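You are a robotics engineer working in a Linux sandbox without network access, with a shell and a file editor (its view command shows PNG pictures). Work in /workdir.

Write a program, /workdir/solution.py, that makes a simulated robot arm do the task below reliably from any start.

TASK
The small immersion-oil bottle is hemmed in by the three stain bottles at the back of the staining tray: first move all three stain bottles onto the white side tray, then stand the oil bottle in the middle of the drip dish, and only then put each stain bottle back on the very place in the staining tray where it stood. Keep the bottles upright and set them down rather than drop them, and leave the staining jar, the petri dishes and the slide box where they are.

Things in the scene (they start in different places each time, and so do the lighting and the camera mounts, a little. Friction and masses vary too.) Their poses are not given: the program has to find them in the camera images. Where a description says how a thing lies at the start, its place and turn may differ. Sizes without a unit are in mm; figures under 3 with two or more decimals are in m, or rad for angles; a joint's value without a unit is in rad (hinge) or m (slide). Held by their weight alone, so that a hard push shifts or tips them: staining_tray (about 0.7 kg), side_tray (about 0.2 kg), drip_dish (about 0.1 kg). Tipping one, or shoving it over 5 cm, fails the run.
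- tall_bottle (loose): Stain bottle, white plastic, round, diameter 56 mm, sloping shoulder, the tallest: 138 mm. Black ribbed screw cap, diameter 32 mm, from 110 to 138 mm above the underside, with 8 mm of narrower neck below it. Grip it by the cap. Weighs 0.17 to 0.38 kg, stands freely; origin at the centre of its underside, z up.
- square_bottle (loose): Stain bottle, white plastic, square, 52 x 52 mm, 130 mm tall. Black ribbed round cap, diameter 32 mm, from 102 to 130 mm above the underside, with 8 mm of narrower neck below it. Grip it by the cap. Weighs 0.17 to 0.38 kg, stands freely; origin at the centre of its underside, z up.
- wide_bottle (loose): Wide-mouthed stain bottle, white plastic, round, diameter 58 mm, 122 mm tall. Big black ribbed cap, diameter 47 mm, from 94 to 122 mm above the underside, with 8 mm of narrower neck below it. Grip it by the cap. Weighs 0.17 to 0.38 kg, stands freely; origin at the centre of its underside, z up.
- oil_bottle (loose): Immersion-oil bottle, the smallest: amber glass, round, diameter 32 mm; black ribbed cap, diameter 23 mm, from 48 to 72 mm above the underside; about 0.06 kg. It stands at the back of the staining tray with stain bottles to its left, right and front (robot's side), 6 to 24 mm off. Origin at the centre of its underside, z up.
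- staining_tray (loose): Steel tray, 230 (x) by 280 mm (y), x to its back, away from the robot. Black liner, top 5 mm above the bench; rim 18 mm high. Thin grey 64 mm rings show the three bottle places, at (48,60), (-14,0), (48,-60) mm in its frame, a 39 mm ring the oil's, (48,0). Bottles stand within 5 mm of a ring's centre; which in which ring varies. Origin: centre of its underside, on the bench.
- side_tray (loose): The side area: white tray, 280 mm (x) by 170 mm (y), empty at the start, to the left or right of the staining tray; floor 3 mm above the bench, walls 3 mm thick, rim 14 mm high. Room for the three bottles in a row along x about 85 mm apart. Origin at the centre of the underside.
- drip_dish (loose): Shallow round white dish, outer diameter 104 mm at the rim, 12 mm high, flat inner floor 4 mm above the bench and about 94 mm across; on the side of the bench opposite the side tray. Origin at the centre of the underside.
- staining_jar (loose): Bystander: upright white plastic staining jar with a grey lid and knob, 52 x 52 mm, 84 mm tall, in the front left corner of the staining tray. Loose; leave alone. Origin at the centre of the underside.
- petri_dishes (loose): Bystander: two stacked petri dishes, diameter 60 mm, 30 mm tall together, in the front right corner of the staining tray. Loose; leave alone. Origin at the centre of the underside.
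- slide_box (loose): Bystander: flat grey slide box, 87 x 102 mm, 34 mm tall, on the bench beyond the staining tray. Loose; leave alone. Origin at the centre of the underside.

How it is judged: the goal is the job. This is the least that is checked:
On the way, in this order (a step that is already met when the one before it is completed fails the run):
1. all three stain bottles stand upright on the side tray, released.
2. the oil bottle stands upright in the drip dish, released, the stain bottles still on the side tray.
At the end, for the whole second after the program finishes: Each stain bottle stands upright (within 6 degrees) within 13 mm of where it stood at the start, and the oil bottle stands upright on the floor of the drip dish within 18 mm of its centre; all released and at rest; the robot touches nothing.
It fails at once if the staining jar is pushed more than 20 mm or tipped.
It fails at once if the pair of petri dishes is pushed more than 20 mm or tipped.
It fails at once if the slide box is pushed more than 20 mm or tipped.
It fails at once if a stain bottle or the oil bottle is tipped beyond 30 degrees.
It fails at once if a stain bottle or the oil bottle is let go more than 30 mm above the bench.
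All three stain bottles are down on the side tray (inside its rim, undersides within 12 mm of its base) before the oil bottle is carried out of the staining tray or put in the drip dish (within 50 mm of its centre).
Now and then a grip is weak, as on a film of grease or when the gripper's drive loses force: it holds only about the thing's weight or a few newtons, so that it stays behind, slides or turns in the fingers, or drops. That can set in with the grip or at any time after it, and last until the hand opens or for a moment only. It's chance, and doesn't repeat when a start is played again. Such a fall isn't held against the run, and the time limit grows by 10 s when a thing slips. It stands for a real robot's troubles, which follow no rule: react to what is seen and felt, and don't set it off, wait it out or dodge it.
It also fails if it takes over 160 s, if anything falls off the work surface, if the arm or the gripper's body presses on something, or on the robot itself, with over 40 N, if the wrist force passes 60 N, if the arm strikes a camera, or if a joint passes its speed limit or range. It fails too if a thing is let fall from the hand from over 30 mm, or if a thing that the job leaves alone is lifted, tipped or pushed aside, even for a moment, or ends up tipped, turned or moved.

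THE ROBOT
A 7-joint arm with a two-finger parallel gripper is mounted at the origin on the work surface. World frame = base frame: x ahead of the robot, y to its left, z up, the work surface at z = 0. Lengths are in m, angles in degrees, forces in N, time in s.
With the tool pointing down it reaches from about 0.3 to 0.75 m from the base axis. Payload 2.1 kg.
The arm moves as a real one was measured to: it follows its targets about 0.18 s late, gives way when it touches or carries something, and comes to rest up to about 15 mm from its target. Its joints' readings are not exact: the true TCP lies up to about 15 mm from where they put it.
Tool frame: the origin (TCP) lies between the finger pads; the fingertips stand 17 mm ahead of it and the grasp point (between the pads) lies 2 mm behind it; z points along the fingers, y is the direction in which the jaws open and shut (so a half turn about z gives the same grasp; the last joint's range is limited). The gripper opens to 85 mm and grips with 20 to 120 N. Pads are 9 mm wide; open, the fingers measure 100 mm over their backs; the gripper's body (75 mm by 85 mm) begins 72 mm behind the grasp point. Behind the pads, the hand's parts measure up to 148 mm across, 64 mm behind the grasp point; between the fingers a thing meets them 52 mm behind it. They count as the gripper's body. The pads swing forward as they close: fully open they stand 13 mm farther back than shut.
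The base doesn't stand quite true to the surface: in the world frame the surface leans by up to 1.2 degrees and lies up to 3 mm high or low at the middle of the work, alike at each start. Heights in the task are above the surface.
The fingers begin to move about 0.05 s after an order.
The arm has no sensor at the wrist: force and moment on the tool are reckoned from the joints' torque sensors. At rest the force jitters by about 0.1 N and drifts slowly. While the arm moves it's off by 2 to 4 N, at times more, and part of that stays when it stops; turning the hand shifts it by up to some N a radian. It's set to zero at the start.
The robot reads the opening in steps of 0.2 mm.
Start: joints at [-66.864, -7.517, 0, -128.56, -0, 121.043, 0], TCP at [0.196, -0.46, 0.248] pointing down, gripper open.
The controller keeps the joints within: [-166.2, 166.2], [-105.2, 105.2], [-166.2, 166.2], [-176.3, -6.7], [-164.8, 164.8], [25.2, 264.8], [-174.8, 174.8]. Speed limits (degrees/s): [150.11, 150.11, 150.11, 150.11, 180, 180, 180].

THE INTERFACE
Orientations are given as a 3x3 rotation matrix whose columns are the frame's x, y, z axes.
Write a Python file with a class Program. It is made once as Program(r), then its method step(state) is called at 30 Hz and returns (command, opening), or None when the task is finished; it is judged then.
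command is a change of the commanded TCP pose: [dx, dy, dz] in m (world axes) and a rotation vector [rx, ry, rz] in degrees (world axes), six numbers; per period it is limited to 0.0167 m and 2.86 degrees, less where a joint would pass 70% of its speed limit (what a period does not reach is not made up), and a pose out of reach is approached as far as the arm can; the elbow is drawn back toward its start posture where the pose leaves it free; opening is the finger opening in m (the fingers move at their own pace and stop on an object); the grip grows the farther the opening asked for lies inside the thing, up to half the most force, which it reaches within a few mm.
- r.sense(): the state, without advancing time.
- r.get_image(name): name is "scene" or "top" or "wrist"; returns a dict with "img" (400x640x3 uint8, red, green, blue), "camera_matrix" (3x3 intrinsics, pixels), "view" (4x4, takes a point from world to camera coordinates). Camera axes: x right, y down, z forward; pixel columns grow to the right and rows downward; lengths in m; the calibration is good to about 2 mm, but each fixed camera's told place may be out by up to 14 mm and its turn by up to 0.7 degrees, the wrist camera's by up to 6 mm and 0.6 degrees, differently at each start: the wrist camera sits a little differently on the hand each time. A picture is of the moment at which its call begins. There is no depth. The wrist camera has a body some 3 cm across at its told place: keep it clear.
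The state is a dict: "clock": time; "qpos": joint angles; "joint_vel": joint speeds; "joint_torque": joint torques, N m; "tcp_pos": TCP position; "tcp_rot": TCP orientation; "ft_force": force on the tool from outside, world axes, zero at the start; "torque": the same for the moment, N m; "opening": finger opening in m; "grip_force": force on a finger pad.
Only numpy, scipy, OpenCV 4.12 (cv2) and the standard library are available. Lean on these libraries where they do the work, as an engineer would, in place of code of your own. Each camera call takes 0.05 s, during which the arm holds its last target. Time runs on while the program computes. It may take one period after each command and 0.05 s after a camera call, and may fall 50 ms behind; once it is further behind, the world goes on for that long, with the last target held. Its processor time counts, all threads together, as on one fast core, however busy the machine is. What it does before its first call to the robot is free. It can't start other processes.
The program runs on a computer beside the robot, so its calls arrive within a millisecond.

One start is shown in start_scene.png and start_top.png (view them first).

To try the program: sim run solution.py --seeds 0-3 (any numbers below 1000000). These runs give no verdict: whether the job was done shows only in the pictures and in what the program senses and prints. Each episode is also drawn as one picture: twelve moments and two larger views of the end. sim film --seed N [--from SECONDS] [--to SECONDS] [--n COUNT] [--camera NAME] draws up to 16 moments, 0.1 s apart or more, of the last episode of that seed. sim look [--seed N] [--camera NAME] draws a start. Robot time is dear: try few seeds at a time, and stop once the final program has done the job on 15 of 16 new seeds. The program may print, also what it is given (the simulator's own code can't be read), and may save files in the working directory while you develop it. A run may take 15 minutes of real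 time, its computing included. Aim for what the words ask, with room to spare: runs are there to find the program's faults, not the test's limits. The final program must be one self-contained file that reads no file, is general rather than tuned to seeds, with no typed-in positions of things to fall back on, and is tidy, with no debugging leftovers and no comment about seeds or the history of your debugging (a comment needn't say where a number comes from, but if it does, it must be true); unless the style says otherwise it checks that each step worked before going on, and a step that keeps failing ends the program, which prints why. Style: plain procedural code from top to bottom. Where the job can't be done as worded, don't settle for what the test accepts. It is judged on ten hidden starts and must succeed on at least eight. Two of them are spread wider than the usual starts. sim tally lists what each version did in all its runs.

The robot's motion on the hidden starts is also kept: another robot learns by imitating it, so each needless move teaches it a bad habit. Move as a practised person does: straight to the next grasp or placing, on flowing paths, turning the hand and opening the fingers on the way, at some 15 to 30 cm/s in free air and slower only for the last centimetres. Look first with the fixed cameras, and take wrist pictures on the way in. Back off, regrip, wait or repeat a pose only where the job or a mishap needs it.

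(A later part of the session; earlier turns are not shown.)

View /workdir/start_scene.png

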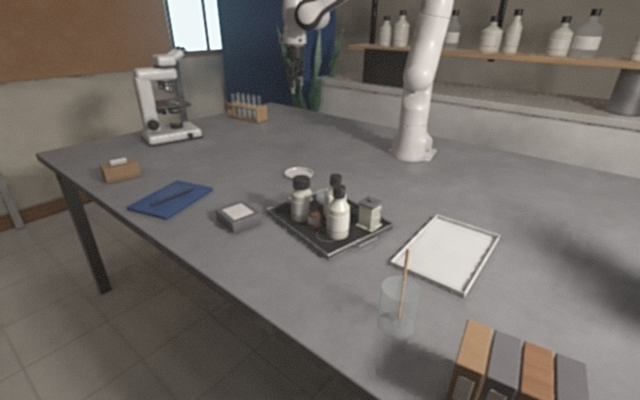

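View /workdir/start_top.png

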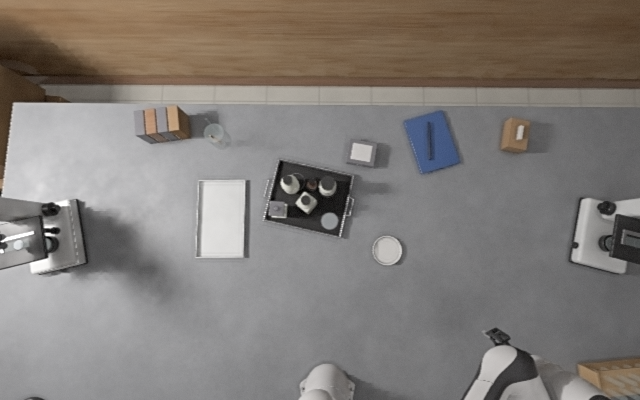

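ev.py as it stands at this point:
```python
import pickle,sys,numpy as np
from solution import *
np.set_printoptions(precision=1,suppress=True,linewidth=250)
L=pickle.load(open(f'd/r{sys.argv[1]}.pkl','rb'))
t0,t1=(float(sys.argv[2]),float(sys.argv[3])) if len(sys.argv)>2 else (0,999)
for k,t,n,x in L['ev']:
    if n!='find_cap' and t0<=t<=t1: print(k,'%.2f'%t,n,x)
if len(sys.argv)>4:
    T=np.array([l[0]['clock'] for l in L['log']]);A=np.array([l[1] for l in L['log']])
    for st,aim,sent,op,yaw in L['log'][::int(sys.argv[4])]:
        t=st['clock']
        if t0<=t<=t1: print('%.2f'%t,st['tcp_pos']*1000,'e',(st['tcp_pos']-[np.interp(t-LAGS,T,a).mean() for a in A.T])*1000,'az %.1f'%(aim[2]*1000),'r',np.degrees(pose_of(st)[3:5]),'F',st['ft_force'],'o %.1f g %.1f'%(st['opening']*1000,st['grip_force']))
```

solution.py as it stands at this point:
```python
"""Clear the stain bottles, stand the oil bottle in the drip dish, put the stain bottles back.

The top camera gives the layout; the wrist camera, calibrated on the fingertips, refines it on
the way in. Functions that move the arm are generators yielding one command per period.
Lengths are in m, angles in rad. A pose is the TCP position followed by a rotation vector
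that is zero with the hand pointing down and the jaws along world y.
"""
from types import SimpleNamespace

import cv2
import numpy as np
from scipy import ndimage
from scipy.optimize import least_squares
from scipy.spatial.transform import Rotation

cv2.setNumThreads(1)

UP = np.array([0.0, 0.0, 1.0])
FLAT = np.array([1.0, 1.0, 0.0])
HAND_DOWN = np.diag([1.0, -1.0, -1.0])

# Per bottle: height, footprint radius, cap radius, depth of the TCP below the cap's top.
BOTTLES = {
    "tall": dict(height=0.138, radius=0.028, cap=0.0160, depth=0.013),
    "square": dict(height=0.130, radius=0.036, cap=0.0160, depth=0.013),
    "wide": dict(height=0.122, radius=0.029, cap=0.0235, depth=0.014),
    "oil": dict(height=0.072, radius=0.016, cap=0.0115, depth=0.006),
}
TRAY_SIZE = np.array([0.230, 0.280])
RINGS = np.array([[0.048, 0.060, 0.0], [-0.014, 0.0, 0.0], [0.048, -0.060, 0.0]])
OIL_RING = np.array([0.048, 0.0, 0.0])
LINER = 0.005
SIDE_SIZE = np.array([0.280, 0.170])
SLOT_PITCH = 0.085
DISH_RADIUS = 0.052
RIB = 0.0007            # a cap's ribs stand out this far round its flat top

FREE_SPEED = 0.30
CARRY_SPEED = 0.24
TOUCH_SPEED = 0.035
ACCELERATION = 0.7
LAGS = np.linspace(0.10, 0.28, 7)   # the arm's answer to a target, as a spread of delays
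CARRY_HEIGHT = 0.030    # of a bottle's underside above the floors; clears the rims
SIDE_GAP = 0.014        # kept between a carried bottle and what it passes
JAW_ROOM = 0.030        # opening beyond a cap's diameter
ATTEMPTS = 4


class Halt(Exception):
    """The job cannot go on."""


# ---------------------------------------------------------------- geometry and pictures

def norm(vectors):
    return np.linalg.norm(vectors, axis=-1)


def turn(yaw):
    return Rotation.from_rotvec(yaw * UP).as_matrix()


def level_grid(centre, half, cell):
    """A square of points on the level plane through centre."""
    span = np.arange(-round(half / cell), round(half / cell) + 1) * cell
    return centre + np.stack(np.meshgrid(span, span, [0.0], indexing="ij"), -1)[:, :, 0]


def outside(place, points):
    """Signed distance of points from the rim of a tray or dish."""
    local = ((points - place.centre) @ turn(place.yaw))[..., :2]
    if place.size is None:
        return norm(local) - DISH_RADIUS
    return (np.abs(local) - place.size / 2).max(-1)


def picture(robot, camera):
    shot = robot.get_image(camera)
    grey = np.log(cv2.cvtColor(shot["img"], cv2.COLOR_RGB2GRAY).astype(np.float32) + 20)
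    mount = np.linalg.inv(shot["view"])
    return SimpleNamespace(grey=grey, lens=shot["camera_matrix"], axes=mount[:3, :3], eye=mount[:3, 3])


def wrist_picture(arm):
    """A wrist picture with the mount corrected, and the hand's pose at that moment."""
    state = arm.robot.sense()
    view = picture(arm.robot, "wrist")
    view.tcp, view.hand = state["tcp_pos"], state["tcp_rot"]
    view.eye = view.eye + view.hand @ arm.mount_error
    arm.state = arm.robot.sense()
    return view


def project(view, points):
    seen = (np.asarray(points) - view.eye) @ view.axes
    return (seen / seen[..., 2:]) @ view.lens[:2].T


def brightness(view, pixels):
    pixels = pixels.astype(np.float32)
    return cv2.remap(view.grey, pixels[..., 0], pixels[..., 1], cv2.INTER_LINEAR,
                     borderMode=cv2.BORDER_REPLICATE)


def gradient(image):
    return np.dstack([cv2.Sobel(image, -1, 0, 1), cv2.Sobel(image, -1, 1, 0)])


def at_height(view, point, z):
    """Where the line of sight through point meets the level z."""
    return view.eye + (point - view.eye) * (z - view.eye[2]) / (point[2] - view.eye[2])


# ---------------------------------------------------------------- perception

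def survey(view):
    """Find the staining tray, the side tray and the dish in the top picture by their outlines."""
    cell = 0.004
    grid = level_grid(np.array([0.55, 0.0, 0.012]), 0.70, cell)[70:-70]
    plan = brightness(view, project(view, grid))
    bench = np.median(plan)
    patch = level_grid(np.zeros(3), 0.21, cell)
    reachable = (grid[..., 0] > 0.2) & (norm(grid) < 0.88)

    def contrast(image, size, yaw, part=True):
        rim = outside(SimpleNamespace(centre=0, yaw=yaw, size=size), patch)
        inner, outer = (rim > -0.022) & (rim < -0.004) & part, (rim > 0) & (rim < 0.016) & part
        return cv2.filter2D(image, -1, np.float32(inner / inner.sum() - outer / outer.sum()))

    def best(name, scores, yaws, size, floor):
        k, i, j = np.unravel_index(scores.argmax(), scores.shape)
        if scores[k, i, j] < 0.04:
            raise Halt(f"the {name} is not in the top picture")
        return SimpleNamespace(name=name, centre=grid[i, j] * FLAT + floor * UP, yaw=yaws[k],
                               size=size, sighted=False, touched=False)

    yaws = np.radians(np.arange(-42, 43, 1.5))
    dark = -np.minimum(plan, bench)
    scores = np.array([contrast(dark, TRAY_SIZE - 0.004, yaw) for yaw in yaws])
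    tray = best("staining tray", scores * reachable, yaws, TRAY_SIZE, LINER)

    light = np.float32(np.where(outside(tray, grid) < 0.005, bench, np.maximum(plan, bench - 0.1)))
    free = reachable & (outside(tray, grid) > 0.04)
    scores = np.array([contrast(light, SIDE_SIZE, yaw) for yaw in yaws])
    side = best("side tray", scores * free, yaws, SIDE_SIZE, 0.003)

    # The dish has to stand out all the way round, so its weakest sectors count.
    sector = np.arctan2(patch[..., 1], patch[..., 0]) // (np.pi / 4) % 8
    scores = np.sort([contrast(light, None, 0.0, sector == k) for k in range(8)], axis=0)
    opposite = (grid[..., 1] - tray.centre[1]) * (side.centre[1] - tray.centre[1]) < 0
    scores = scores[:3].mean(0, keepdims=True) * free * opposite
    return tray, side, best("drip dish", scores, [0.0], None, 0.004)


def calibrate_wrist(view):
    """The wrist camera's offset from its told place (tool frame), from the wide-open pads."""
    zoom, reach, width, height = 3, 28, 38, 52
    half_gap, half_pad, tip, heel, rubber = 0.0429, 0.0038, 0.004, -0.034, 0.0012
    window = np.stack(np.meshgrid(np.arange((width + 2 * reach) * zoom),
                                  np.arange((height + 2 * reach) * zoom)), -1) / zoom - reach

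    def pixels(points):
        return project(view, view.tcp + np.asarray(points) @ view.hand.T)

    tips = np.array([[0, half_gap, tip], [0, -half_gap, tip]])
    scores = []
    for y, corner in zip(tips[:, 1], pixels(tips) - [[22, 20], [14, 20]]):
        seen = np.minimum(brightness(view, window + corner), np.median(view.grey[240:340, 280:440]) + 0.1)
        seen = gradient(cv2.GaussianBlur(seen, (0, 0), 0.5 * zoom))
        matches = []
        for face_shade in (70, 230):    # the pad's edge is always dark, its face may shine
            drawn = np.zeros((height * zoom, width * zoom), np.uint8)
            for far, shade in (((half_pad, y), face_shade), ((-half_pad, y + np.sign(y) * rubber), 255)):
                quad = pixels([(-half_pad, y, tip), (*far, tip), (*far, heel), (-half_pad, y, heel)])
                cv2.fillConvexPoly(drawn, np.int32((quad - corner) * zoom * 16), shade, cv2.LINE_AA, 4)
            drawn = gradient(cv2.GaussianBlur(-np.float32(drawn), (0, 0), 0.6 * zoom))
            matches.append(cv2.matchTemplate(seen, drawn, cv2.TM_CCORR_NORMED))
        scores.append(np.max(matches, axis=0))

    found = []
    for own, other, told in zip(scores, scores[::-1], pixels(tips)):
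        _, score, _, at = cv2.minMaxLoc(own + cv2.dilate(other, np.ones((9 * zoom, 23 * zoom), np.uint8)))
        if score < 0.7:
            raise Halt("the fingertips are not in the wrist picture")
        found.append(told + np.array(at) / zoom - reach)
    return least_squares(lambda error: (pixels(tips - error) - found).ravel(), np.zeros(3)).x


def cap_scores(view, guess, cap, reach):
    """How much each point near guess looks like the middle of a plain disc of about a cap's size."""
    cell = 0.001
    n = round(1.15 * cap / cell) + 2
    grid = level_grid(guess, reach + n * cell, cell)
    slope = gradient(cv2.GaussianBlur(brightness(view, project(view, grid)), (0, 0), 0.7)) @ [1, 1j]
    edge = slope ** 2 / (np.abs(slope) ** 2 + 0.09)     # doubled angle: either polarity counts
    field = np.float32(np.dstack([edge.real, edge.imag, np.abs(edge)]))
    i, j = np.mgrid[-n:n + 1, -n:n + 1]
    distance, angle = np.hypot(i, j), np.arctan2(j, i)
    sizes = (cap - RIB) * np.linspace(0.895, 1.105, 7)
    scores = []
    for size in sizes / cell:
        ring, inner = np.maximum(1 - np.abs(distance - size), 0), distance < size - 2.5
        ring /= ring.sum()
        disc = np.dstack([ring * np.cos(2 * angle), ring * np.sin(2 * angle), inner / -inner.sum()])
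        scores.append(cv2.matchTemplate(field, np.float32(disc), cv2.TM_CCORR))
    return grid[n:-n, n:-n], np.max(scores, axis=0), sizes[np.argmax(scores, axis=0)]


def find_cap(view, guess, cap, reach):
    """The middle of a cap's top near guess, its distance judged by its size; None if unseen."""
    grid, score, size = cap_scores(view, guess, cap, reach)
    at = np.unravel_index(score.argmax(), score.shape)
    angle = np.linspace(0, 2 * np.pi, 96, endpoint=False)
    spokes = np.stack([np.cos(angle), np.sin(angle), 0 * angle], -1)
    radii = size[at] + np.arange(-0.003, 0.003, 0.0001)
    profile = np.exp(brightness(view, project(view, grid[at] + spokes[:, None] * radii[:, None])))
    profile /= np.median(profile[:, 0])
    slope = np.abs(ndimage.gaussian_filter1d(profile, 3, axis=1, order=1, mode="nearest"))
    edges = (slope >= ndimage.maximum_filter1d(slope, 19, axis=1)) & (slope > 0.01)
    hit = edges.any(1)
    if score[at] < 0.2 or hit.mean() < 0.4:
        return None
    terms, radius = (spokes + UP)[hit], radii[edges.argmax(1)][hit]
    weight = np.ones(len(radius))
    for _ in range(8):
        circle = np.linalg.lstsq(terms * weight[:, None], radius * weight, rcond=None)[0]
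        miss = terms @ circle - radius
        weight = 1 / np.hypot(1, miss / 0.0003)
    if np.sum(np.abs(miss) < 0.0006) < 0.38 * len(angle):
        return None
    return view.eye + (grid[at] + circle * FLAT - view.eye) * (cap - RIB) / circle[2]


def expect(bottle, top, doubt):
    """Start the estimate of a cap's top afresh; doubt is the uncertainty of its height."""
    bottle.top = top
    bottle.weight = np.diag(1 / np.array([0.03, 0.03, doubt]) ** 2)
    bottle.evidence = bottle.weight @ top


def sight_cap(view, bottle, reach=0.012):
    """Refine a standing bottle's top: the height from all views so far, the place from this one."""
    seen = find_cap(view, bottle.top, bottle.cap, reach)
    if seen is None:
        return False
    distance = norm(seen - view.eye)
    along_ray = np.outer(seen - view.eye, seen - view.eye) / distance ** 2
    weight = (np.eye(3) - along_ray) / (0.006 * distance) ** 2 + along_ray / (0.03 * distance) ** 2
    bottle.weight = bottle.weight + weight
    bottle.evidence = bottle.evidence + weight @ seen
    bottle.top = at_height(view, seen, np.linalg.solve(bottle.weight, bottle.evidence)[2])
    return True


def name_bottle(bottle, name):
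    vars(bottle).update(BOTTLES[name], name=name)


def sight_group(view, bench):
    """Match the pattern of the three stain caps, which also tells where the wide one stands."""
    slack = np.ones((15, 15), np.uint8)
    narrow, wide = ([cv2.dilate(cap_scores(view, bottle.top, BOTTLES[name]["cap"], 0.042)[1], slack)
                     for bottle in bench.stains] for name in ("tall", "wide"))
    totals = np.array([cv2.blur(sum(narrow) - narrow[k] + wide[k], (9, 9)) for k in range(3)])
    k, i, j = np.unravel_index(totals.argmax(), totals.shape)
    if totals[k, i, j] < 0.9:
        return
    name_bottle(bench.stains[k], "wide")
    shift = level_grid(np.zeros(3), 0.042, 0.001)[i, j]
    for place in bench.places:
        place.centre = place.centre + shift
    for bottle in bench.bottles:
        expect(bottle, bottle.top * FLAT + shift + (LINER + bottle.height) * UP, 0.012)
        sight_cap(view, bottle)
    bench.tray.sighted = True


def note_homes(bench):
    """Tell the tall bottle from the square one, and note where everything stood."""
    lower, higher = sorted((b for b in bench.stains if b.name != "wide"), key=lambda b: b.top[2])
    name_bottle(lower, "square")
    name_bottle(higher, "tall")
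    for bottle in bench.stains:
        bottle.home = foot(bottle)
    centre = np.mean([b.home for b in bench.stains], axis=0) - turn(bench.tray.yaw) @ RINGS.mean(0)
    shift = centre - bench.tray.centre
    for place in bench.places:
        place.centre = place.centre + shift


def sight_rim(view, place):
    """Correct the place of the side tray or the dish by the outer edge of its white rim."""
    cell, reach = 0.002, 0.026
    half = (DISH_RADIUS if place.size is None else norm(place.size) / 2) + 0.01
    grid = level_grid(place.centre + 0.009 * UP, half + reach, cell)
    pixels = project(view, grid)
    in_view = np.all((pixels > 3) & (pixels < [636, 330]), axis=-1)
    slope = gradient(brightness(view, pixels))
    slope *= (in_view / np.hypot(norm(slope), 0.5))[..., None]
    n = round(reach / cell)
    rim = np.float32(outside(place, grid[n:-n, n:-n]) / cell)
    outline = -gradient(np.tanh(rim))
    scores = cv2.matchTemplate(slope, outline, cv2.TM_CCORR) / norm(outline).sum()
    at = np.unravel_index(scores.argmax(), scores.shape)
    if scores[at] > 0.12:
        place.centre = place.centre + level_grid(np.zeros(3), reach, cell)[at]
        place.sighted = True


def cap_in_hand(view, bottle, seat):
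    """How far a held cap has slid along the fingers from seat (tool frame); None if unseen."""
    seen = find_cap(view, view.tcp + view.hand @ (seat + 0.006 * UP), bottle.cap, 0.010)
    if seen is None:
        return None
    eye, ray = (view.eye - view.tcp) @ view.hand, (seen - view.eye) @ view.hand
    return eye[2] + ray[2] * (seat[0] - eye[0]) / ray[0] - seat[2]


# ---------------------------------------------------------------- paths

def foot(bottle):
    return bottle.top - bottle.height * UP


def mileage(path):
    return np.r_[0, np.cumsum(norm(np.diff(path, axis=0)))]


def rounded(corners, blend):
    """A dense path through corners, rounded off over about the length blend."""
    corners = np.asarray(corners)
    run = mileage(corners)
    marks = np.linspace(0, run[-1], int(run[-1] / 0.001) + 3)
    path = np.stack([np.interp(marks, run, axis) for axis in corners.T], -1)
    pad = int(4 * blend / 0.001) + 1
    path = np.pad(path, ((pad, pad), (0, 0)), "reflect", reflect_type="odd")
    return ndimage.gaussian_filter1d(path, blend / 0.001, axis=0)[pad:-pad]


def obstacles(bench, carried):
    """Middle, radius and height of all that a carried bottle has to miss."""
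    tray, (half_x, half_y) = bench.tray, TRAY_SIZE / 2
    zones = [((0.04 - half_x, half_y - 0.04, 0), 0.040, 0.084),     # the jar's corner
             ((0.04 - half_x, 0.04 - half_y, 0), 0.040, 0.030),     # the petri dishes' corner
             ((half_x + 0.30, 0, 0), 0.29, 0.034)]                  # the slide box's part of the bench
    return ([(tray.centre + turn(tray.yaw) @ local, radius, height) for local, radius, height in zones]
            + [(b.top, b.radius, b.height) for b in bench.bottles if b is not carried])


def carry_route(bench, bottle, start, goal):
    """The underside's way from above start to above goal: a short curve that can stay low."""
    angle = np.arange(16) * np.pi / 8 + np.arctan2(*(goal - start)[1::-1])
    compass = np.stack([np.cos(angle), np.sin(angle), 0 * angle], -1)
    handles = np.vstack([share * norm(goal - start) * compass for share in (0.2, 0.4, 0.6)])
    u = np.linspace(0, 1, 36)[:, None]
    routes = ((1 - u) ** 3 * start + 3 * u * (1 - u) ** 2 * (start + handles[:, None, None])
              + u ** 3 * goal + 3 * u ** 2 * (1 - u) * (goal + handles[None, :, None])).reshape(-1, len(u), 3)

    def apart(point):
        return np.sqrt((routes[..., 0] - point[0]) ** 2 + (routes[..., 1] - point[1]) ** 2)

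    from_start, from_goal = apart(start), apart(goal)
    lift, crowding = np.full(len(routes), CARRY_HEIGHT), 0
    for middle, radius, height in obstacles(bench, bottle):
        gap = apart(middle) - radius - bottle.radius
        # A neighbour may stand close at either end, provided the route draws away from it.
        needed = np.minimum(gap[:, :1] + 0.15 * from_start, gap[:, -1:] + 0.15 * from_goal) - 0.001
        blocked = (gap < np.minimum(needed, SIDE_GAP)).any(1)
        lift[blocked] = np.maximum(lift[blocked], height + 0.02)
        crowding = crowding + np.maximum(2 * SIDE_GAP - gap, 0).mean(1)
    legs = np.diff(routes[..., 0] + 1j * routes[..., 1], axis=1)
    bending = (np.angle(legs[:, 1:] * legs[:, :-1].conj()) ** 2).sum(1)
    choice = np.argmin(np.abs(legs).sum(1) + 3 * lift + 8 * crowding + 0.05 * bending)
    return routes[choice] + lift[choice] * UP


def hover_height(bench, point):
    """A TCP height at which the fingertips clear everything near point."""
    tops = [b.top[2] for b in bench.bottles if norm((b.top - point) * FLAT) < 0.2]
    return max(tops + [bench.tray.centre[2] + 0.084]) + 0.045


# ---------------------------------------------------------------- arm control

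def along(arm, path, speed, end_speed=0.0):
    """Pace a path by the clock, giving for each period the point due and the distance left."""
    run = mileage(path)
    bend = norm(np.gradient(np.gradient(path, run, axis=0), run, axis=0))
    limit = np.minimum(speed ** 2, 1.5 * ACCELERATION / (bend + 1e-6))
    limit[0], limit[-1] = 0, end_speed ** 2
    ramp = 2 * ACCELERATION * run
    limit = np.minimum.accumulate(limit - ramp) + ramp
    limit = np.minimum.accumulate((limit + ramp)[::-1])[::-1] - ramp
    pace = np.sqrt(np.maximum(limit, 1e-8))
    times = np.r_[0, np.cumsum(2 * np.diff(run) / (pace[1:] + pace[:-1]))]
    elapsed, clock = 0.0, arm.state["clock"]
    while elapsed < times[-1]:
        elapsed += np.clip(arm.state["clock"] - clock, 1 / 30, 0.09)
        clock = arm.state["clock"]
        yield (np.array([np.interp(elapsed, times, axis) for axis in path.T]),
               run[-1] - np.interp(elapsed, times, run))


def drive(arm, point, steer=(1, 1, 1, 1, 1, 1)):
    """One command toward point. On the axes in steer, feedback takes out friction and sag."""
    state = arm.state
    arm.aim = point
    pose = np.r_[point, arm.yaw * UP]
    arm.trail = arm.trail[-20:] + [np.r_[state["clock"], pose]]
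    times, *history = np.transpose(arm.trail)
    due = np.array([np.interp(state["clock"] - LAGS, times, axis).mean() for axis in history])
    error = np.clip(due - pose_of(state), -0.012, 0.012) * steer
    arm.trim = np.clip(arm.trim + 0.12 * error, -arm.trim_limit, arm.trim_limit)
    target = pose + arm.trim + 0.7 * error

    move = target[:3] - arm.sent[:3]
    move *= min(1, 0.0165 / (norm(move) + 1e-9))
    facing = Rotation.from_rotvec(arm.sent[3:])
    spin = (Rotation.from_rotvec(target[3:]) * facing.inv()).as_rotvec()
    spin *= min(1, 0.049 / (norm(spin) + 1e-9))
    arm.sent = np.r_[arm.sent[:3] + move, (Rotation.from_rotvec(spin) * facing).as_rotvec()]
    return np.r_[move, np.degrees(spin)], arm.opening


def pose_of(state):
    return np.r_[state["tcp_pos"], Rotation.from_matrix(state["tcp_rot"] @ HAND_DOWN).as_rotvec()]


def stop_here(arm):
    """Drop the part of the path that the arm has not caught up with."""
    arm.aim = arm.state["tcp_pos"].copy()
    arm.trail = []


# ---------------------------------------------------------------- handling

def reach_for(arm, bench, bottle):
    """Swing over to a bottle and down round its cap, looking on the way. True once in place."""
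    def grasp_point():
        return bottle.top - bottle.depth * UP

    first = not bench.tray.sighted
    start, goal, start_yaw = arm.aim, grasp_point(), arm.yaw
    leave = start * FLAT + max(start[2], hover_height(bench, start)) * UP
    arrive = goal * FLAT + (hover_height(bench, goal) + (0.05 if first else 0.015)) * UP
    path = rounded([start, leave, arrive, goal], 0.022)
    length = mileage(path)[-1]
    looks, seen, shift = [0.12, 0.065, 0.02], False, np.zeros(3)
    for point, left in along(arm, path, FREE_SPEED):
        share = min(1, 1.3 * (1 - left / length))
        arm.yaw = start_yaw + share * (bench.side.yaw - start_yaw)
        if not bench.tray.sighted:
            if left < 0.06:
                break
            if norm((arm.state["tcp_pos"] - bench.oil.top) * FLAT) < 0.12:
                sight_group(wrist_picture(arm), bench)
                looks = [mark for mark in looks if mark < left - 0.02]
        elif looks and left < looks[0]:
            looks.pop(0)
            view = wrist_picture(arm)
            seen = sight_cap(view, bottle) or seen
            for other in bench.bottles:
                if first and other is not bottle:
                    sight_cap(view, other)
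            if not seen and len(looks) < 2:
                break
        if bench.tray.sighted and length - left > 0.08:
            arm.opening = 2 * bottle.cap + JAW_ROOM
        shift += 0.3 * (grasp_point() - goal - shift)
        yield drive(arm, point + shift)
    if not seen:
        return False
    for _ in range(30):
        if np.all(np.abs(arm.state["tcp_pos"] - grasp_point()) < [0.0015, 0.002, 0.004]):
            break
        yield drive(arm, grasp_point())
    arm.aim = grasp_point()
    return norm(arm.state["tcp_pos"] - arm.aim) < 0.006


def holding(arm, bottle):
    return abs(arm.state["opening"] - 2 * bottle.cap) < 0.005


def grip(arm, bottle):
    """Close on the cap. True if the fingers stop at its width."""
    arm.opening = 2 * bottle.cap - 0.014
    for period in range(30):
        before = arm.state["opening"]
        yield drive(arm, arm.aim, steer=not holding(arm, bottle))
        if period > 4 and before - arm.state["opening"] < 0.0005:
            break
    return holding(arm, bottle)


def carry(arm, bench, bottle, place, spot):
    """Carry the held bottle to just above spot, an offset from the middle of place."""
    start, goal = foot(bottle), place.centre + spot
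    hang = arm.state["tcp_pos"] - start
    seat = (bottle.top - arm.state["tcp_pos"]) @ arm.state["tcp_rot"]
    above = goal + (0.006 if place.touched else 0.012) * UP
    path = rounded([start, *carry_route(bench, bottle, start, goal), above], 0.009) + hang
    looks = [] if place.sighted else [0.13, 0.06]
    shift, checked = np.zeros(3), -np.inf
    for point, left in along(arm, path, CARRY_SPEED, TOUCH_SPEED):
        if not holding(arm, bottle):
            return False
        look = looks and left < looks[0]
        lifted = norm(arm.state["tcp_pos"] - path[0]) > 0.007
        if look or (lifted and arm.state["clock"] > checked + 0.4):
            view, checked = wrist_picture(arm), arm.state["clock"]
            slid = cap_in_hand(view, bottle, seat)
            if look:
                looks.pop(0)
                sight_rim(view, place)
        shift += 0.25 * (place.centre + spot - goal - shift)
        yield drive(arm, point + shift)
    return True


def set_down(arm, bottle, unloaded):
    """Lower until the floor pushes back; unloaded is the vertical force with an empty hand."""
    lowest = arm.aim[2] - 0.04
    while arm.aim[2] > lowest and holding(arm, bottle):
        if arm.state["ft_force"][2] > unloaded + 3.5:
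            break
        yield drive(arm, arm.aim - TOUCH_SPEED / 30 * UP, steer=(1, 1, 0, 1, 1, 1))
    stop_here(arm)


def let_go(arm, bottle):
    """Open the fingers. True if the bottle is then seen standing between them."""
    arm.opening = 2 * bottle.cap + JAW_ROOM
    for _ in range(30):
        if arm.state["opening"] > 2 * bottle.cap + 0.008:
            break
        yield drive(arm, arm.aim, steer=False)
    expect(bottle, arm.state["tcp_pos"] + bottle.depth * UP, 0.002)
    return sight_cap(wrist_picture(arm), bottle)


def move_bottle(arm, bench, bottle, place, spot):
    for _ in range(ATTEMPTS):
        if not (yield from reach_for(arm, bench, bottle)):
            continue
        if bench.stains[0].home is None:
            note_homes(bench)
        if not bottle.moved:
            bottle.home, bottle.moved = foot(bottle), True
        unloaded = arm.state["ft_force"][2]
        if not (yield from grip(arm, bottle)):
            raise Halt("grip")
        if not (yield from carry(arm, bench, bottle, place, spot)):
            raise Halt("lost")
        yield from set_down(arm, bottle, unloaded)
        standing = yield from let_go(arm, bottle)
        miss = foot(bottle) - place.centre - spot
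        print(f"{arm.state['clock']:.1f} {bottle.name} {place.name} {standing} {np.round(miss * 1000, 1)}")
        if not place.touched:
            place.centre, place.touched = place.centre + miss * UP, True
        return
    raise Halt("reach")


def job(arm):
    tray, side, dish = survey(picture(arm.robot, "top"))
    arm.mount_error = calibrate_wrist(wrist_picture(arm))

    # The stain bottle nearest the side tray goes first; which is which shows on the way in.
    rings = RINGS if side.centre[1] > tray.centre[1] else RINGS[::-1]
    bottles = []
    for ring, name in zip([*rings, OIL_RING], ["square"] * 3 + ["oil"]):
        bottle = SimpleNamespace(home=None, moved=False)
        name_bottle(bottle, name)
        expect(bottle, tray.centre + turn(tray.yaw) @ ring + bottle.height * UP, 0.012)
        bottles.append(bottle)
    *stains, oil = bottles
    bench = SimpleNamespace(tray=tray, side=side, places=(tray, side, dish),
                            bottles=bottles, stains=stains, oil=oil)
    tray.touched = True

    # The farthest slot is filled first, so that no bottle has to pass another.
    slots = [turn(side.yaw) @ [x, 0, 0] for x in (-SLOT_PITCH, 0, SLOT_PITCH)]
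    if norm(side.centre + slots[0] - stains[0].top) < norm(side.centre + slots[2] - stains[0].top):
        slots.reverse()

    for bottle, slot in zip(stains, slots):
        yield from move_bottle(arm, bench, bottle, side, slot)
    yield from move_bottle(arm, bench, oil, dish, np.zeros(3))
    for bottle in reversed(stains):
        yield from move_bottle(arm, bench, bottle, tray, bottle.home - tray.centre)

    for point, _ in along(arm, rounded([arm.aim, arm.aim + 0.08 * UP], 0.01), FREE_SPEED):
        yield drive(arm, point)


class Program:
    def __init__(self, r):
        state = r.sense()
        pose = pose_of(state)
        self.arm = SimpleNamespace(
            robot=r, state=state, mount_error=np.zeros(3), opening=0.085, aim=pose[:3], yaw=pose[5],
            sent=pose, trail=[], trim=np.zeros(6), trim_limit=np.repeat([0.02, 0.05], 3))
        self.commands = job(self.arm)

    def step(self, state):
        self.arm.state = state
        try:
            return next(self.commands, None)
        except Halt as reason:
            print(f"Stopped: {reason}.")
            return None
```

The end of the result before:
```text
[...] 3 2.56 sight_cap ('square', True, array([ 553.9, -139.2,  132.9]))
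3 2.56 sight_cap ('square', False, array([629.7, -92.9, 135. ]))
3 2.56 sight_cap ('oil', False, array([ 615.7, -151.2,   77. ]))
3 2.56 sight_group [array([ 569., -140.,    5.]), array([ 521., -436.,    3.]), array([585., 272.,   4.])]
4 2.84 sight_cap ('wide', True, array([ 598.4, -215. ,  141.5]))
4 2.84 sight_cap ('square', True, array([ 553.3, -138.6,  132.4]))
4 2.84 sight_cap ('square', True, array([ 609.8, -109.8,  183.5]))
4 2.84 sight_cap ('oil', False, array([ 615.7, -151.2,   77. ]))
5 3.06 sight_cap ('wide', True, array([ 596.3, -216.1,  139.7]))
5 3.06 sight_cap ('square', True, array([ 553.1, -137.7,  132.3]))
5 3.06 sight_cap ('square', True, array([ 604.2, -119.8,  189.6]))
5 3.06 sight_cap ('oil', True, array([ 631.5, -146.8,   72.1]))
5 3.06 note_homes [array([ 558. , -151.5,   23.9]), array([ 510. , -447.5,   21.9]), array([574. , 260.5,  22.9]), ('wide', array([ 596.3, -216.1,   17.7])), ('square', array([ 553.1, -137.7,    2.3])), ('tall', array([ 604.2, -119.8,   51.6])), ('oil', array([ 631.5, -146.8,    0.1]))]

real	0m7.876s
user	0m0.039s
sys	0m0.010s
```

```bash
cd /workdir; cat > sh.py <<'E'
import pickle,sys,numpy as np
from solution import *
def load(s): return pickle.load(open(f'd/r{s}.pkl','rb'))
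def getview(L,k):
    p,st=L['pics'][k]
    me=[x for _,_,n,x in L['ev'] if n=='calibrate_wrist'][0]/1000
    return wrist_picture(SimpleNamespace(robot=SimpleNamespace(sense=lambda:st,get_image=lambda n:p),mount_error=me))
if __name__=="__main__":
    L=load(sys.argv[1]);ims=[]
    for k in map(int,sys.argv[2:]):
        im=L['pics'][k][0]['img'][...,::-1].copy();v=getview(L,k);a=np.linspace(0,6.28,24)
        for j,t,n,x in L['ev']:
            if j==k and n=='find_cap':
                cv2.drawMarker(im,tuple(np.int32(project(v,x[0]))),(255,0,0),0,8)
                if x[3] is not None:
                    for u in project(v,x[3]+(x[1]-RIB)*np.c_[np.cos(a),np.sin(a),0*a]): cv2.circle(im,tuple(np.int32(u+.5)),1,(0,0,255),-1)
            if j==k and n=='sight_rim':
                P=np.c_[np.cos(a),np.sin(a),0*a]*.052 if 'dish' in x[0] else np.array([[1,1,0],[1,-1,0],[-1,-1,0],[-1,1,0]])*[.14,.085,0]@turn(x[3]).T
                cv2.polylines(im,[np.int32(project(v,x[2]/1000+P+.009*UP)+.5)],True,(0,255,0))
        cv2.putText(im,'%d %.2f'%(k,L['pics'][k][1]['clock']),(5,20),0,.6,(0,255,255),2);ims.append(im)
    while len(ims)%3: ims.append(0*ims[0])
    cv2.imwrite('a.png',np.vstack([np.hstack(ims[i:i+3]) for i in range(0,len(ims),3)]))
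E
python3 sh.py 0 2 3 4 5 6; python3 ev.py 0 2 6 2 | grep ' e '
```

View /workdir/a.png

```text
2.01 [ 476.  -281.5  236.2] e [ 1.4  3.1 -0.4] az 234.4 r [ 0.6 -1.1] F [-5.8 -0.5 -1.3] o 85.0 g 0.0
2.08 [ 492.8 -272.   234.1] e [ 1.3  1.9 -1.7] az 233.6 r [ 0.6 -1. ] F [-6.6 -1.6 -1.7] o 85.0 g 0.0
2.14 [ 508.5 -262.3  232.5] e [ 0.1  0.9 -2.5] az 232.8 r [ 0.5 -0.8] F [-6.4 -1.  -2.7] o 85.0 g 0.0
2.21 [ 524.  -252.   231.8] e [-1.2  0.6 -2.4] az 232.0 r [ 0.4 -0.6] F [-8.3 -0.8 -1.1] o 85.0 g 0.0
2.27 [ 539.9 -241.   232.1] e [-2.3  0.8 -1.4] az 230.9 r [ 0.2 -0.4] F [-9.2 -1.7 -0.5] o 85.0 g 0.0
2.34 [ 556.3 -229.8  233.1] e [-2.7  1.4  0.4] az 228.5 r [ 0.1 -0.3] F [-6.7 -2.1 -1.7] o 85.0 g 0.0
2.61 [ 605.5 -199.8  228.3] e [1.9 3.5 2. ] az 218.9 r [ 0.5 -0.1] F [-5.6 -2.1 -0.6] o 85.0 g 0.0
2.81 [ 613.3 -201.8  221.4] e [6.5 1.4 4.5] az 196.6 r [0.8 0.2] F [-6.8 -2.9 -1.1] o 83.6 g 0.0
2.92 [ 612.5 -205.5  215.2] e [ 6.6 -0.4  8.8] az 167.2 r [0.7 0.4] F [-5.9 -2.5  0.3] o 77.1 g 0.0
2.99 [ 611.  -208.6  206.9] e [ 6.5 -1.7  8. ] az 153.3 r [0.7 0.4] F [-6.5 -1.9  1. ] o 77.1 g 0.0
3.11 [ 608.1 -214.4  180.4] e [ 6.8 -3.4  6.7] az 141.8 r [0.4 0.2] F [-5.5 -2.4  0.2] o 77.1 g 0.0
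3.17 [ 605.4 -216.2  160.1] e [ 5.3 -3.5  1.8] az 129.1 r [0.4 0.3] F [-7.2 -3.3 -1.5] o 77.1 g 0.0
3.24 [ 602.4 -216.4  141.8] e [ 3.4 -2.5 -4.2] az 126.4 r [0.6 0.5] F [-7.  -3.3 -0.5] o 77.1 g 0.0
3.31 [ 600.2 -216.   127.1] e [  2.   -1.4 -10.2] az 125.7 r [0.7 0.6] F [-7.7 -2.9 -2.6] o 77.1 g 0.0
3.38 [ 598.9 -215.5  118. ] e [  1.5  -0.3 -13.1] az 125.7 r [0.7 0.6] F [-8.2 -3.2 -2.5] o 77.1 g 0.0
3.44 [ 598.6 -215.6  115.3] e [  1.8   0.1 -11.6] az 125.7 r [0.6 0.5] F [-8.8 -2.6 -1.7] o 77.1 g 0.0
3.51 [ 599.5 -216.1  117.2] e [ 3.1 -0.2 -8.7] az 125.7 r [0.3 0.3] F [-8.3 -2.  -1. ] o 77.1 g 0.0
3.58 [ 600.7 -217.   121.3] e [ 4.4 -1.  -4.3] az 125.7 r [0. 0.] F [-8.7 -1.9 -1. ] o 77.1 g 0.0
3.64 [ 601.8 -218.2  126. ] e [ 5.5 -2.2  0.3] az 125.7 r [-0.3 -0.3] F [-7.8 -3.  -1.4] o 77.1 g 0.0
3.71 [ 602.  -219.2  129.3] e [ 5.7 -3.1  3.7] az 125.7 r [-0.6 -0.5] F [-7.7 -2.6 -0.8] o 77.1 g 0.0
3.77 [ 600.9 -219.7  130.3] e [ 4.6 -3.6  4.7] az 125.7 r [-0.8 -0.5] F [-7.8 -2.7 -0.9] o 77.1 g 0.0
3.84 [ 599.  -219.7  129. ] e [ 2.7 -3.6  3.4] az 125.7 r [-0.8 -0.2] F [-7.9 -3.  -0.8] o 77.1 g 0.0
3.91 [ 596.6 -219.2  126.6] e [ 0.3 -3.1  1. ] az 125.7 r [-0.8  0.1] F [-7.5 -2.7 -1.3] o 77.1 g 0.0
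3.98 [ 594.7 -218.3  124.6] e [-1.6 -2.3 -1.1] az 125.7 r [-0.6  0.3] F [-8.2 -2.6 -1.3] o 77.1 g 0.0
4.04 [ 594.  -217.4  123.6] e [-2.3 -1.3 -2. ] az 125.7 r [-0.5  0.4] F [-8.3 -1.8 -0.9] o 77.1 g 0.0
4.11 [ 594.2 -216.6  123.6] e [-2.1 -0.5 -2.1] az 125.7 r [-0.3  0.4] F [-8.  -1.8 -0.5] o 77.1 g 0.0
4.17 [ 594.4 -216.   123.7] e [-1.9  0.  -1.9] az 125.7 r [-0.2  0.3] F [-8.  -1.7 -0.6] o 77.1 g 0.0
4.24 [ 594.5 -215.9  124. ] e [-1.8  0.2 -1.6] az 125.7 r [-0.2  0.3] F [-7.7 -1.9 -0.4] o 77.1 g 0.0
4.31 [ 594.6 -216.   124.5] e [-1.7  0.1 -1.2] az 125.7 r [-0.2  0.2] F [-7.4 -1.9 -1.2] o 77.1 g 0.0
4.38 [ 594.7 -216.2  124.9] e [-1.6 -0.1 -0.8] az 125.7 r [-0.2  0.2] F [-7.7 -2.  -1.3] o 75.6 g 0.0
4.44 [ 594.8 -216.2  125.3] e [-1.5 -0.2 -0.4] az 125.7 r [-0.2  0.2] F [-7.6 -2.  -1.4] o 66.1 g 0.0
4.51 [ 594.8 -216.2  125.4] e [-1.5 -0.1 -0.2] az 125.7 r [-0.2  0.2] F [-7.7 -2.2 -1.3] o 56.1 g 0.0
4.58 [ 594.9 -216.   125.4] e [-1.4  0.1 -0.2] az 125.7 r [-0.2  0.2] F [-7.7 -2.  -1.3] o 46.1 g 0.0
4.64 [ 594.9 -215.8  125.3] e [-1.4  0.3 -0.3] az 125.7 r [-0.1  0.2] F [-7.8 -2.2 -1.1] o 36.1 g 0.0
4.71 [ 594.9 -215.6  125.2] e [-1.4  0.5 -0.4] az 125.7 r [-0.1  0.2] F [-8.  -1.7 -0.4] o 33.0 g 0.2
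```

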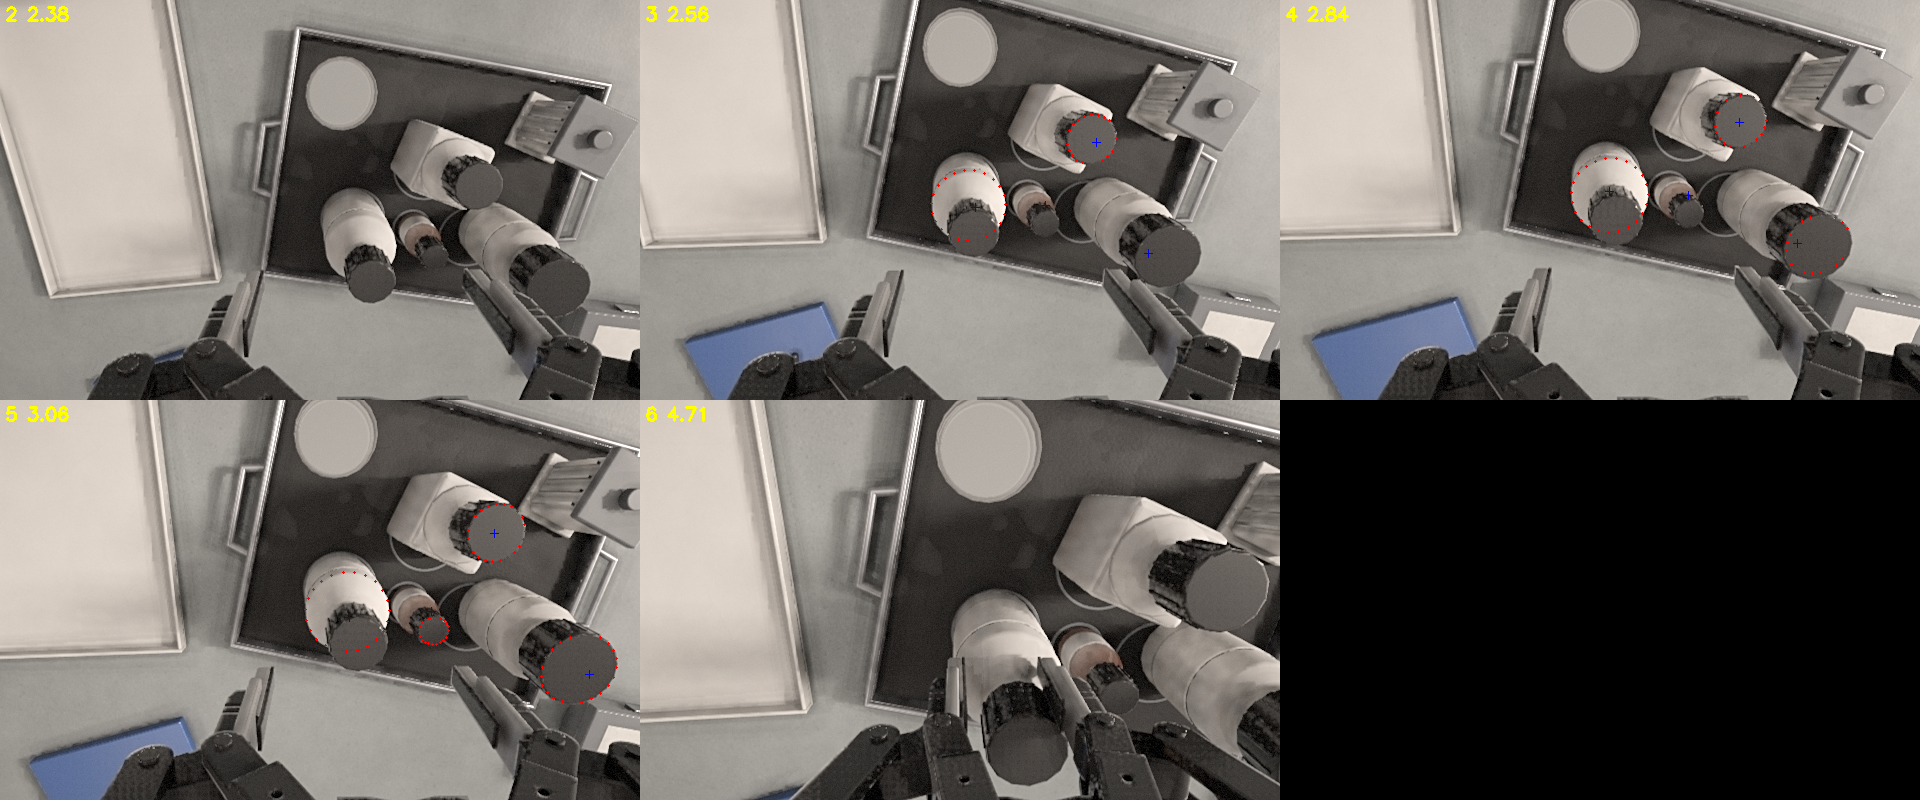

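```bash
cd /workdir; cat > idn.py <<'E'
import pickle,numpy as np
from scipy.spatial.transform import Rotation as Ro
from scipy.optimize import least_squares
np.set_printoptions(precision=3,suppress=True,linewidth=200)
DH=[(0,.333,0),(0,0,-90),(0,.316,90),(.0825,0,90),(-.0825,.384,-90),(0,0,90),(.088,0,90)]
def fk(q):
    T=np.eye(4);F=[]
    for (a,d,al),t in zip(DH,q):
        A=np.eye(4);A[:3,:3]=Ro.from_euler('XZ',[np.radians(al),t]).as_matrix();A[:3,3]=[a,0,0]+A[:3,2]*d;T=T@A;F.append(T)
    return np.array(F)
def jac(q,p):
    F=fk(q);return np.vstack([np.cross(F[:,:3,2],p-F[:,:3,3]).T,F[:,:3,2].T])
if __name__=="__main__":
    log,_=pickle.load(open('d/probe.pkl','rb'))
    for st,_,_ in log[::200]:
        T=np.eye(4);T[:3,:3]=st['tcp_rot'];T[:3,3]=st['tcp_pos'];E=np.linalg.inv(fk(np.radians(st['qpos']))[-1])@T;print(E[:3].ravel())
    t=[];Q=[];C=[]
    for st,p,R in log:
        q=np.radians(st['qpos']);c=q.copy()
        for _ in range(3):
            T=fk(c)[-1]@E;c+=np.linalg.pinv(jac(c,T[:3,3]))@np.r_[p-T[:3,3],Ro.from_matrix(R@T[:3,:3].T).as_rotvec()]
        t.append(st['clock']);Q.append(q);C.append(c)
    t=np.array(t);Q=np.degrees(Q);C=np.degrees(C);tc=np.r_[t[1:]-1/30,t[-1]]
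    h=.005;tt=np.arange(0,t[-1],h)
    def sim(x,j):
        d,w,z,f=x;u=np.interp(tt-d-1/60,tc,C[:,j]).tolist();q=Q[0,j];v=0;o=[]
        for c in u:
            v+=h*(w*w*(c-q)-2*z*w*v);m=h*w*w*f;v=v-m if v>m else v+m if v<-m else 0;q+=h*v;o.append(q)
        return np.interp(t,tt,o)-Q[:,j]
    for j in range(7):
        r=least_squares(sim,[.05,12,.8,.2],args=(j,),bounds=([0,3,.2,0],[.2,40,2,3]),diff_step=1e-2);print(j+1,r.x,'lag %.3f'%(r.x[0]+2*r.x[2]/r.x[1]),'rms %.3f'%r.fun.std(),'mean %.3f'%r.fun.mean())
    print(np.c_[t,Q][60:200:8])
E
python3 idn.py
```

```text
[ 1.    -0.    -0.    -0.    -0.     1.    -0.    -0.     0.     0.     1.     0.281]
[ 1.    -0.     0.     0.     0.     1.    -0.    -0.    -0.     0.     1.     0.281]
[ 1.    -0.     0.     0.     0.     1.    -0.    -0.    -0.     0.     1.     0.281]
[ 1.    -0.    -0.    -0.     0.     1.    -0.    -0.     0.     0.     1.     0.281]
1 [0.042 7.219 0.458 0.   ] lag 0.169 rms 0.445 mean -0.452
2 [ 0.086 16.715  2.     0.354] lag 0.325 rms 0.723 mean 0.138
3 [ 0.  24.2  2.   0. ] lag 0.165 rms 0.364 mean 0.414
4 [ 0.071 17.443  1.999  1.21 ] lag 0.300 rms 0.432 mean 0.398
5 [0.    9.826 2.    0.96 ] lag 0.407 rms 0.292 mean -0.021
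6 [ 0.106 27.592  1.999  1.021] lag 0.251 rms 0.290 mean -0.297
7 [ 0.079 12.981  0.755  1.823] lag 0.195 rms 0.395 mean -0.274
[[   2.458  -37.958    9.302   17.848 -109.583   -2.99   119.539   -8.859]
 [   2.725  -34.482   14.233   17.853 -103.116   -4.378  117.592  -10.848]
 [   2.992  -32.225   16.749   16.994  -99.716   -4.672  116.478  -11.896]
 [   3.258  -30.817   17.127   15.356  -98.985   -4.672  116.181  -12.474]
 [   3.525  -29.48    17.127   13.891  -98.847   -4.672  116.144  -12.689]
 [   3.792  -28.259   17.127   12.57   -98.784   -4.672  116.144  -12.837]
 [   4.108  -27.046   17.127   11.238  -98.72    -4.672  116.144  -12.992]
 [   4.375  -26.147   17.515   10.259  -98.718   -4.672  116.179  -13.075]
 [   4.642  -25.157   20.204    9.145  -99.745   -4.671  119.441  -13.082]
 [   4.908  -24.357   21.878    8.206 -100.425   -4.636  121.51   -13.127]
 [   5.175  -23.694   21.87     7.493 -100.425   -4.334  121.637  -13.291]
 [   5.442  -23.087   21.87     6.807 -100.425   -4.04   121.669  -13.476]
 [   5.708  -22.542   21.87     6.19  -100.425   -3.775  121.694  -13.644]
 [   6.025  -21.98    21.871    5.659 -100.425   -3.532  121.715  -13.736]
 [   6.292  -21.267   21.871    5.278 -100.425   -3.331  121.725  -13.736]
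 [   6.558  -20.884   21.871    4.813 -100.425   -3.163  121.739  -13.736]
 [   6.825  -20.536   21.87     4.414 -100.425   -3.007  121.752  -13.736]
 [   7.092  -20.188   21.869    4.051 -100.425   -2.876  121.774  -13.756]]
```

```bash
cd /workdir; cat > idn2.py <<'E'
from idn import *
E=np.eye(4);E[2,3]=.281
log,_=pickle.load(open('d/probe.pkl','rb'))
st=log[0][0];T=np.eye(4);T[:3,:3]=st['tcp_rot'];T[:3,3]=st['tcp_pos'];E=np.linalg.inv(fk(np.radians(st['qpos']))[-1])@T
L=pickle.load(open('d/r0.pkl','rb'))['log'];log2=[(s,x[:3],Ro.from_rotvec(x[3:]).as_matrix()@np.diag([1,-1,-1])) for s,_,x,_,_ in L]
q0=np.radians([-66.864,-7.517,0,-128.56,0,121.043,0])
def cmds(log,k):
    c=q0.copy();C=[]
    for st,p,R in log:
        for i in range(2):
            T=fk(c)[-1]@E;J=jac(c,T[:3,3]);P=np.linalg.pinv(J)
            c=c+P@np.r_[p-T[:3,3],Ro.from_matrix(R@T[:3,:3].T).as_rotvec()]+(i==0)*k*(np.eye(7)-P@J)@(q0-c)
        C.append(c)
    return np.degrees(C)
Q=np.array([l[0]['qpos'] for l in log])
ks=[.008,.011,.013,.015,.018,.022];e=[(cmds(log,k)[:-6,2]-Q[6:,2]).std() for k in ks];print(e);k=ks[np.argmin(e)]
D=[]
for lg in(log,log2):
    t=np.array([l[0]['clock'] for l in lg]);D.append((t,np.r_[t[1:]-1/30,t[-1]],np.array([l[0]['qpos'] for l in lg]),cmds(lg,k)))
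h=.004
def sim(x,j):
    d,w,z,f,tau,b=x;R=[]
    for t,tc,Q,C in D:
        tt=np.arange(0,t[-1],h);zo=C[np.maximum(np.searchsorted(tc,tt)-1,0),j]
        u=(np.interp(tt-d,tt,zo)+b).tolist();q=c=Q[0,j];v=0;o=[]
        for cc in u:
            c+=(cc-c)*h/tau;v+=h*(w*w*(c-q)-2*z*w*v);m=h*w*w*f;v=v-m if v>m else v+m if v<-m else 0;q+=h*v;o.append(q)
        R.append(np.interp(t,tt,o)-Q[:,j])
    return np.concatenate(R)
for j in range(7):
    r=least_squares(sim,[.02,15,.9,.2,.05,.01],args=(j,),bounds=([0,3,.2,0,.005,-1],[.2,40,3,3,.3,1]),diff_step=1e-2,x_scale=[.01,2,.1,.1,.01,.1]);print(j+1,r.x,'lag %.3f'%(r.x[0]+r.x[4]+2*r.x[2]/r.x[1]),'rms %.3f'%r.fun.std())
E
python3 idn2.py
```

```text
[np.float64(5.939217115787717), np.float64(5.883588464644087), np.float64(5.862520185039016), np.float64(5.848782859304248), np.float64(5.836610784298061), np.float64(5.829323943111578)]
1 [ 0.    40.     0.2    0.     0.005  1.   ] lag 0.015 rms 6.802
2 [ 0.079 18.664  1.903  0.706  0.006 -0.994] lag 0.289 rms 1.013
3 [ 0.     3.     3.     3.     0.005 -1.   ] lag 2.005 rms 10.629
4 [ 0.048 12.52   1.402  1.378  0.005 -0.585] lag 0.277 rms 0.425
5 [0.    3.    3.    3.    0.005 1.   ] lag 2.005 rms 3.687
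6 [0.036 7.897 0.602 1.384 0.005 0.782] lag 0.193 rms 0.368
7 [ 0.    20.883  2.876  0.607  0.005 -1.   ] lag 0.280 rms 2.132
```

```bash
cd /workdir; python3 - <<'E'
s=open('idn2.py').read()
s=s.replace("    for st,p,R in log:\n","    tt=[l[0]['clock'] for l in log];QQ=np.radians([l[0]['qpos'] for l in log])\n    for st,p,R in log:\n        if k==0: c=np.array([np.interp(st['clock']+.2,tt,a) for a in QQ.T])\n")
s=s.replace("ks=[.008,.011,.013,.015,.018,.022];","print(cmds(log,.013)[:200:12,2],Q[:200:12,2]);ks=[0];")
open('idn2.py','w').write(s)
E
python3 idn2.py
```

```text
[ 0.001  1.076  5.785 13.447 20.495 23.752 24.096 23.784 23.522 23.273 22.449 22.191 22.046 21.926 21.953 21.869 21.705] [ 0.001  0.17   2.884  8.852 15.075 17.848 17.648 15.356 13.215 11.238  9.707  8.206  7.142  6.19   5.489  4.813  4.231]
[np.float64(0.3114648952395213)]
1 [0.    9.673 0.2   0.13  0.172 0.366] lag 0.214 rms 0.290
2 [ 0.12  27.853  2.597  0.369  0.005 -0.053] lag 0.312 rms 0.726
3 [ 0.     7.112  0.539  0.045  0.005 -0.089] lag 0.156 rms 0.258
4 [ 0.052 12.757  1.4    1.385  0.005 -0.474] lag 0.277 rms 0.408
5 [ 0.065 29.323  2.069  1.186  0.005  0.081] lag 0.211 rms 0.220
6 [0.036 8.186 0.643 1.293 0.006 0.357] lag 0.199 rms 0.273
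7 [ 0.101 31.121  1.715  1.419  0.005  0.566] lag 0.217 rms 0.230
```

```bash
cd /workdir; cat > idn3.py <<'E'
from idn import *
import sys
log,_=pickle.load(open('d/probe.pkl','rb'))
logs=[log]+[[(s,x[:3],0) for s,_,x,_,_ in pickle.load(open(f'd/r{k}.pkl','rb'))['log']] for k in sys.argv[1:]]
D=[]
for lg in logs:
    t=np.array([l[0]['clock'] for l in lg]);D.append((t,np.r_[t[1:]-1/30,t[-1]] if lg is log else t,np.array([l[0]['tcp_pos'] for l in lg])*1000,np.array([l[1] for l in lg])*1000))
h=.004
def sim(x,j):
    d,w,z,f,tau=x;R=[]
    for t,tc,Q,C in D:
        tt=np.arange(0,t[-1],h);zo=C[np.maximum(np.searchsorted(tc,tt)-1,0),j]
        u=(np.interp(tt-d,tt,zo)).tolist();q=c=Q[0,j];v=0;o=[]
        for cc in u:
            c+=(cc-c)*h/tau;v+=h*(w*w*(c-q)-2*z*w*v);m=h*w*w*f;v=v-m if v>m else v+m if v<-m else 0;q+=h*v;o.append(q)
        R.append(np.interp(t,tt,o)-Q[:,j])
    return np.concatenate(R)
for j in range(3):
    r=least_squares(sim,[.02,10,.7,1,.03],args=(j,),bounds=([0,3,.2,0,.005],[.2,40,3,10,.3]),diff_step=1e-2,x_scale=[.01,2,.1,1,.01]);print(j,r.x,'lag %.3f'%(r.x[0]+r.x[4]+2*r.x[2]/r.x[1]),'rms %.3f'%r.fun.std())
t,_,Q,C=D[1];print(np.c_[t,C,Q][(t>2.2)&(t<3.8)].round(2))
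E
python3 idn3.py 0
```

```text
0 [ 0.048 23.345  1.843  0.285  0.008] lag 0.214 rms 5.069
1 [ 0.053 12.553  0.479  2.134  0.045] lag 0.174 rms 3.367
2 [ 0.09  10.427  0.542  1.71   0.023] lag 0.216 rms 1.646
[[   2.21  583.99 -227.88  230.8   524.04 -251.96  231.83]
 [   2.24  592.45 -223.05  230.25  531.9  -246.56  231.88]
 [   2.28  600.18 -218.78  229.32  539.88 -241.04  232.14]
 [   2.31  607.15 -215.04  227.86  548.02 -235.42  232.57]
 [   2.34  613.25 -211.84  225.75  556.29 -229.8   233.07]
 [   2.42  617.78 -209.81  221.93  576.77 -216.31  233.83]
 [   2.61  616.74 -211.89  214.44  605.51 -199.82  228.29]
 [   2.78  612.29 -212.9   198.58  612.77 -201.18  222.04]
 [   2.81  608.24 -215.66  189.57  613.33 -201.81  221.37]
 [   2.89  606.12 -216.96  178.16  612.96 -204.03  218.13]
 [   2.92  604.77 -217.68  161.73  612.46 -205.47  215.19]
 [   2.96  602.67 -218.48  146.76  611.75 -207.01  211.44]
 [   2.99  601.36 -218.61  139.79  610.96 -208.59  206.91]
 [   3.02  600.06 -218.48  132.22  610.25 -210.28  201.22]
 [   3.11  598.22 -217.93  127.25  608.14 -214.42  180.37]
 [   3.14  597.28 -217.8   118.51  606.88 -215.54  170.25]
 [   3.18  596.8  -217.83  117.25  605.42 -216.18  160.14]
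 [   3.21  596.65 -218.01  117.36  603.89 -216.42  150.62]
 [   3.24  596.68 -218.28  119.37  602.45 -216.4   141.84]
 [   3.28  596.75 -218.56  121.96  601.22 -216.25  133.93]
 [   3.31  596.59 -219.07  125.    600.19 -216.02  127.14]
 [   3.34  596.66 -219.36  127.67  599.42 -215.76  121.75]
 [   3.38  596.59 -219.66  129.11  598.91 -215.55  117.98]
 [   3.41  596.34 -219.89  130.55  598.63 -215.48  115.89]
 [   3.44  595.93 -220.    131.69  598.63 -215.56  115.28]
 [   3.48  595.2  -219.95  132.06  599.07 -215.79  115.84]
 [   3.51  594.41 -219.78  131.93  599.54 -216.11  117.18]
 [   3.54  593.54 -219.47  131.3   600.06 -216.52  119.06]
 [   3.58  592.54 -219.02  130.2   600.68 -217.05  121.32]
 [   3.61  591.49 -218.43  128.76  601.3  -217.64  123.7 ]
 [   3.64  590.47 -217.76  127.13  601.81 -218.23  125.98]
 [   3.68  589.59 -217.06  125.5   602.07 -218.77  127.91]
 [   3.71  588.94 -216.37  124.06  602.02 -219.21  129.34]
 [   3.74  588.58 -215.74  122.95  601.62 -219.52  130.16]
 [   3.78  588.51 -215.19  122.26  600.93 -219.69  130.34]]
```

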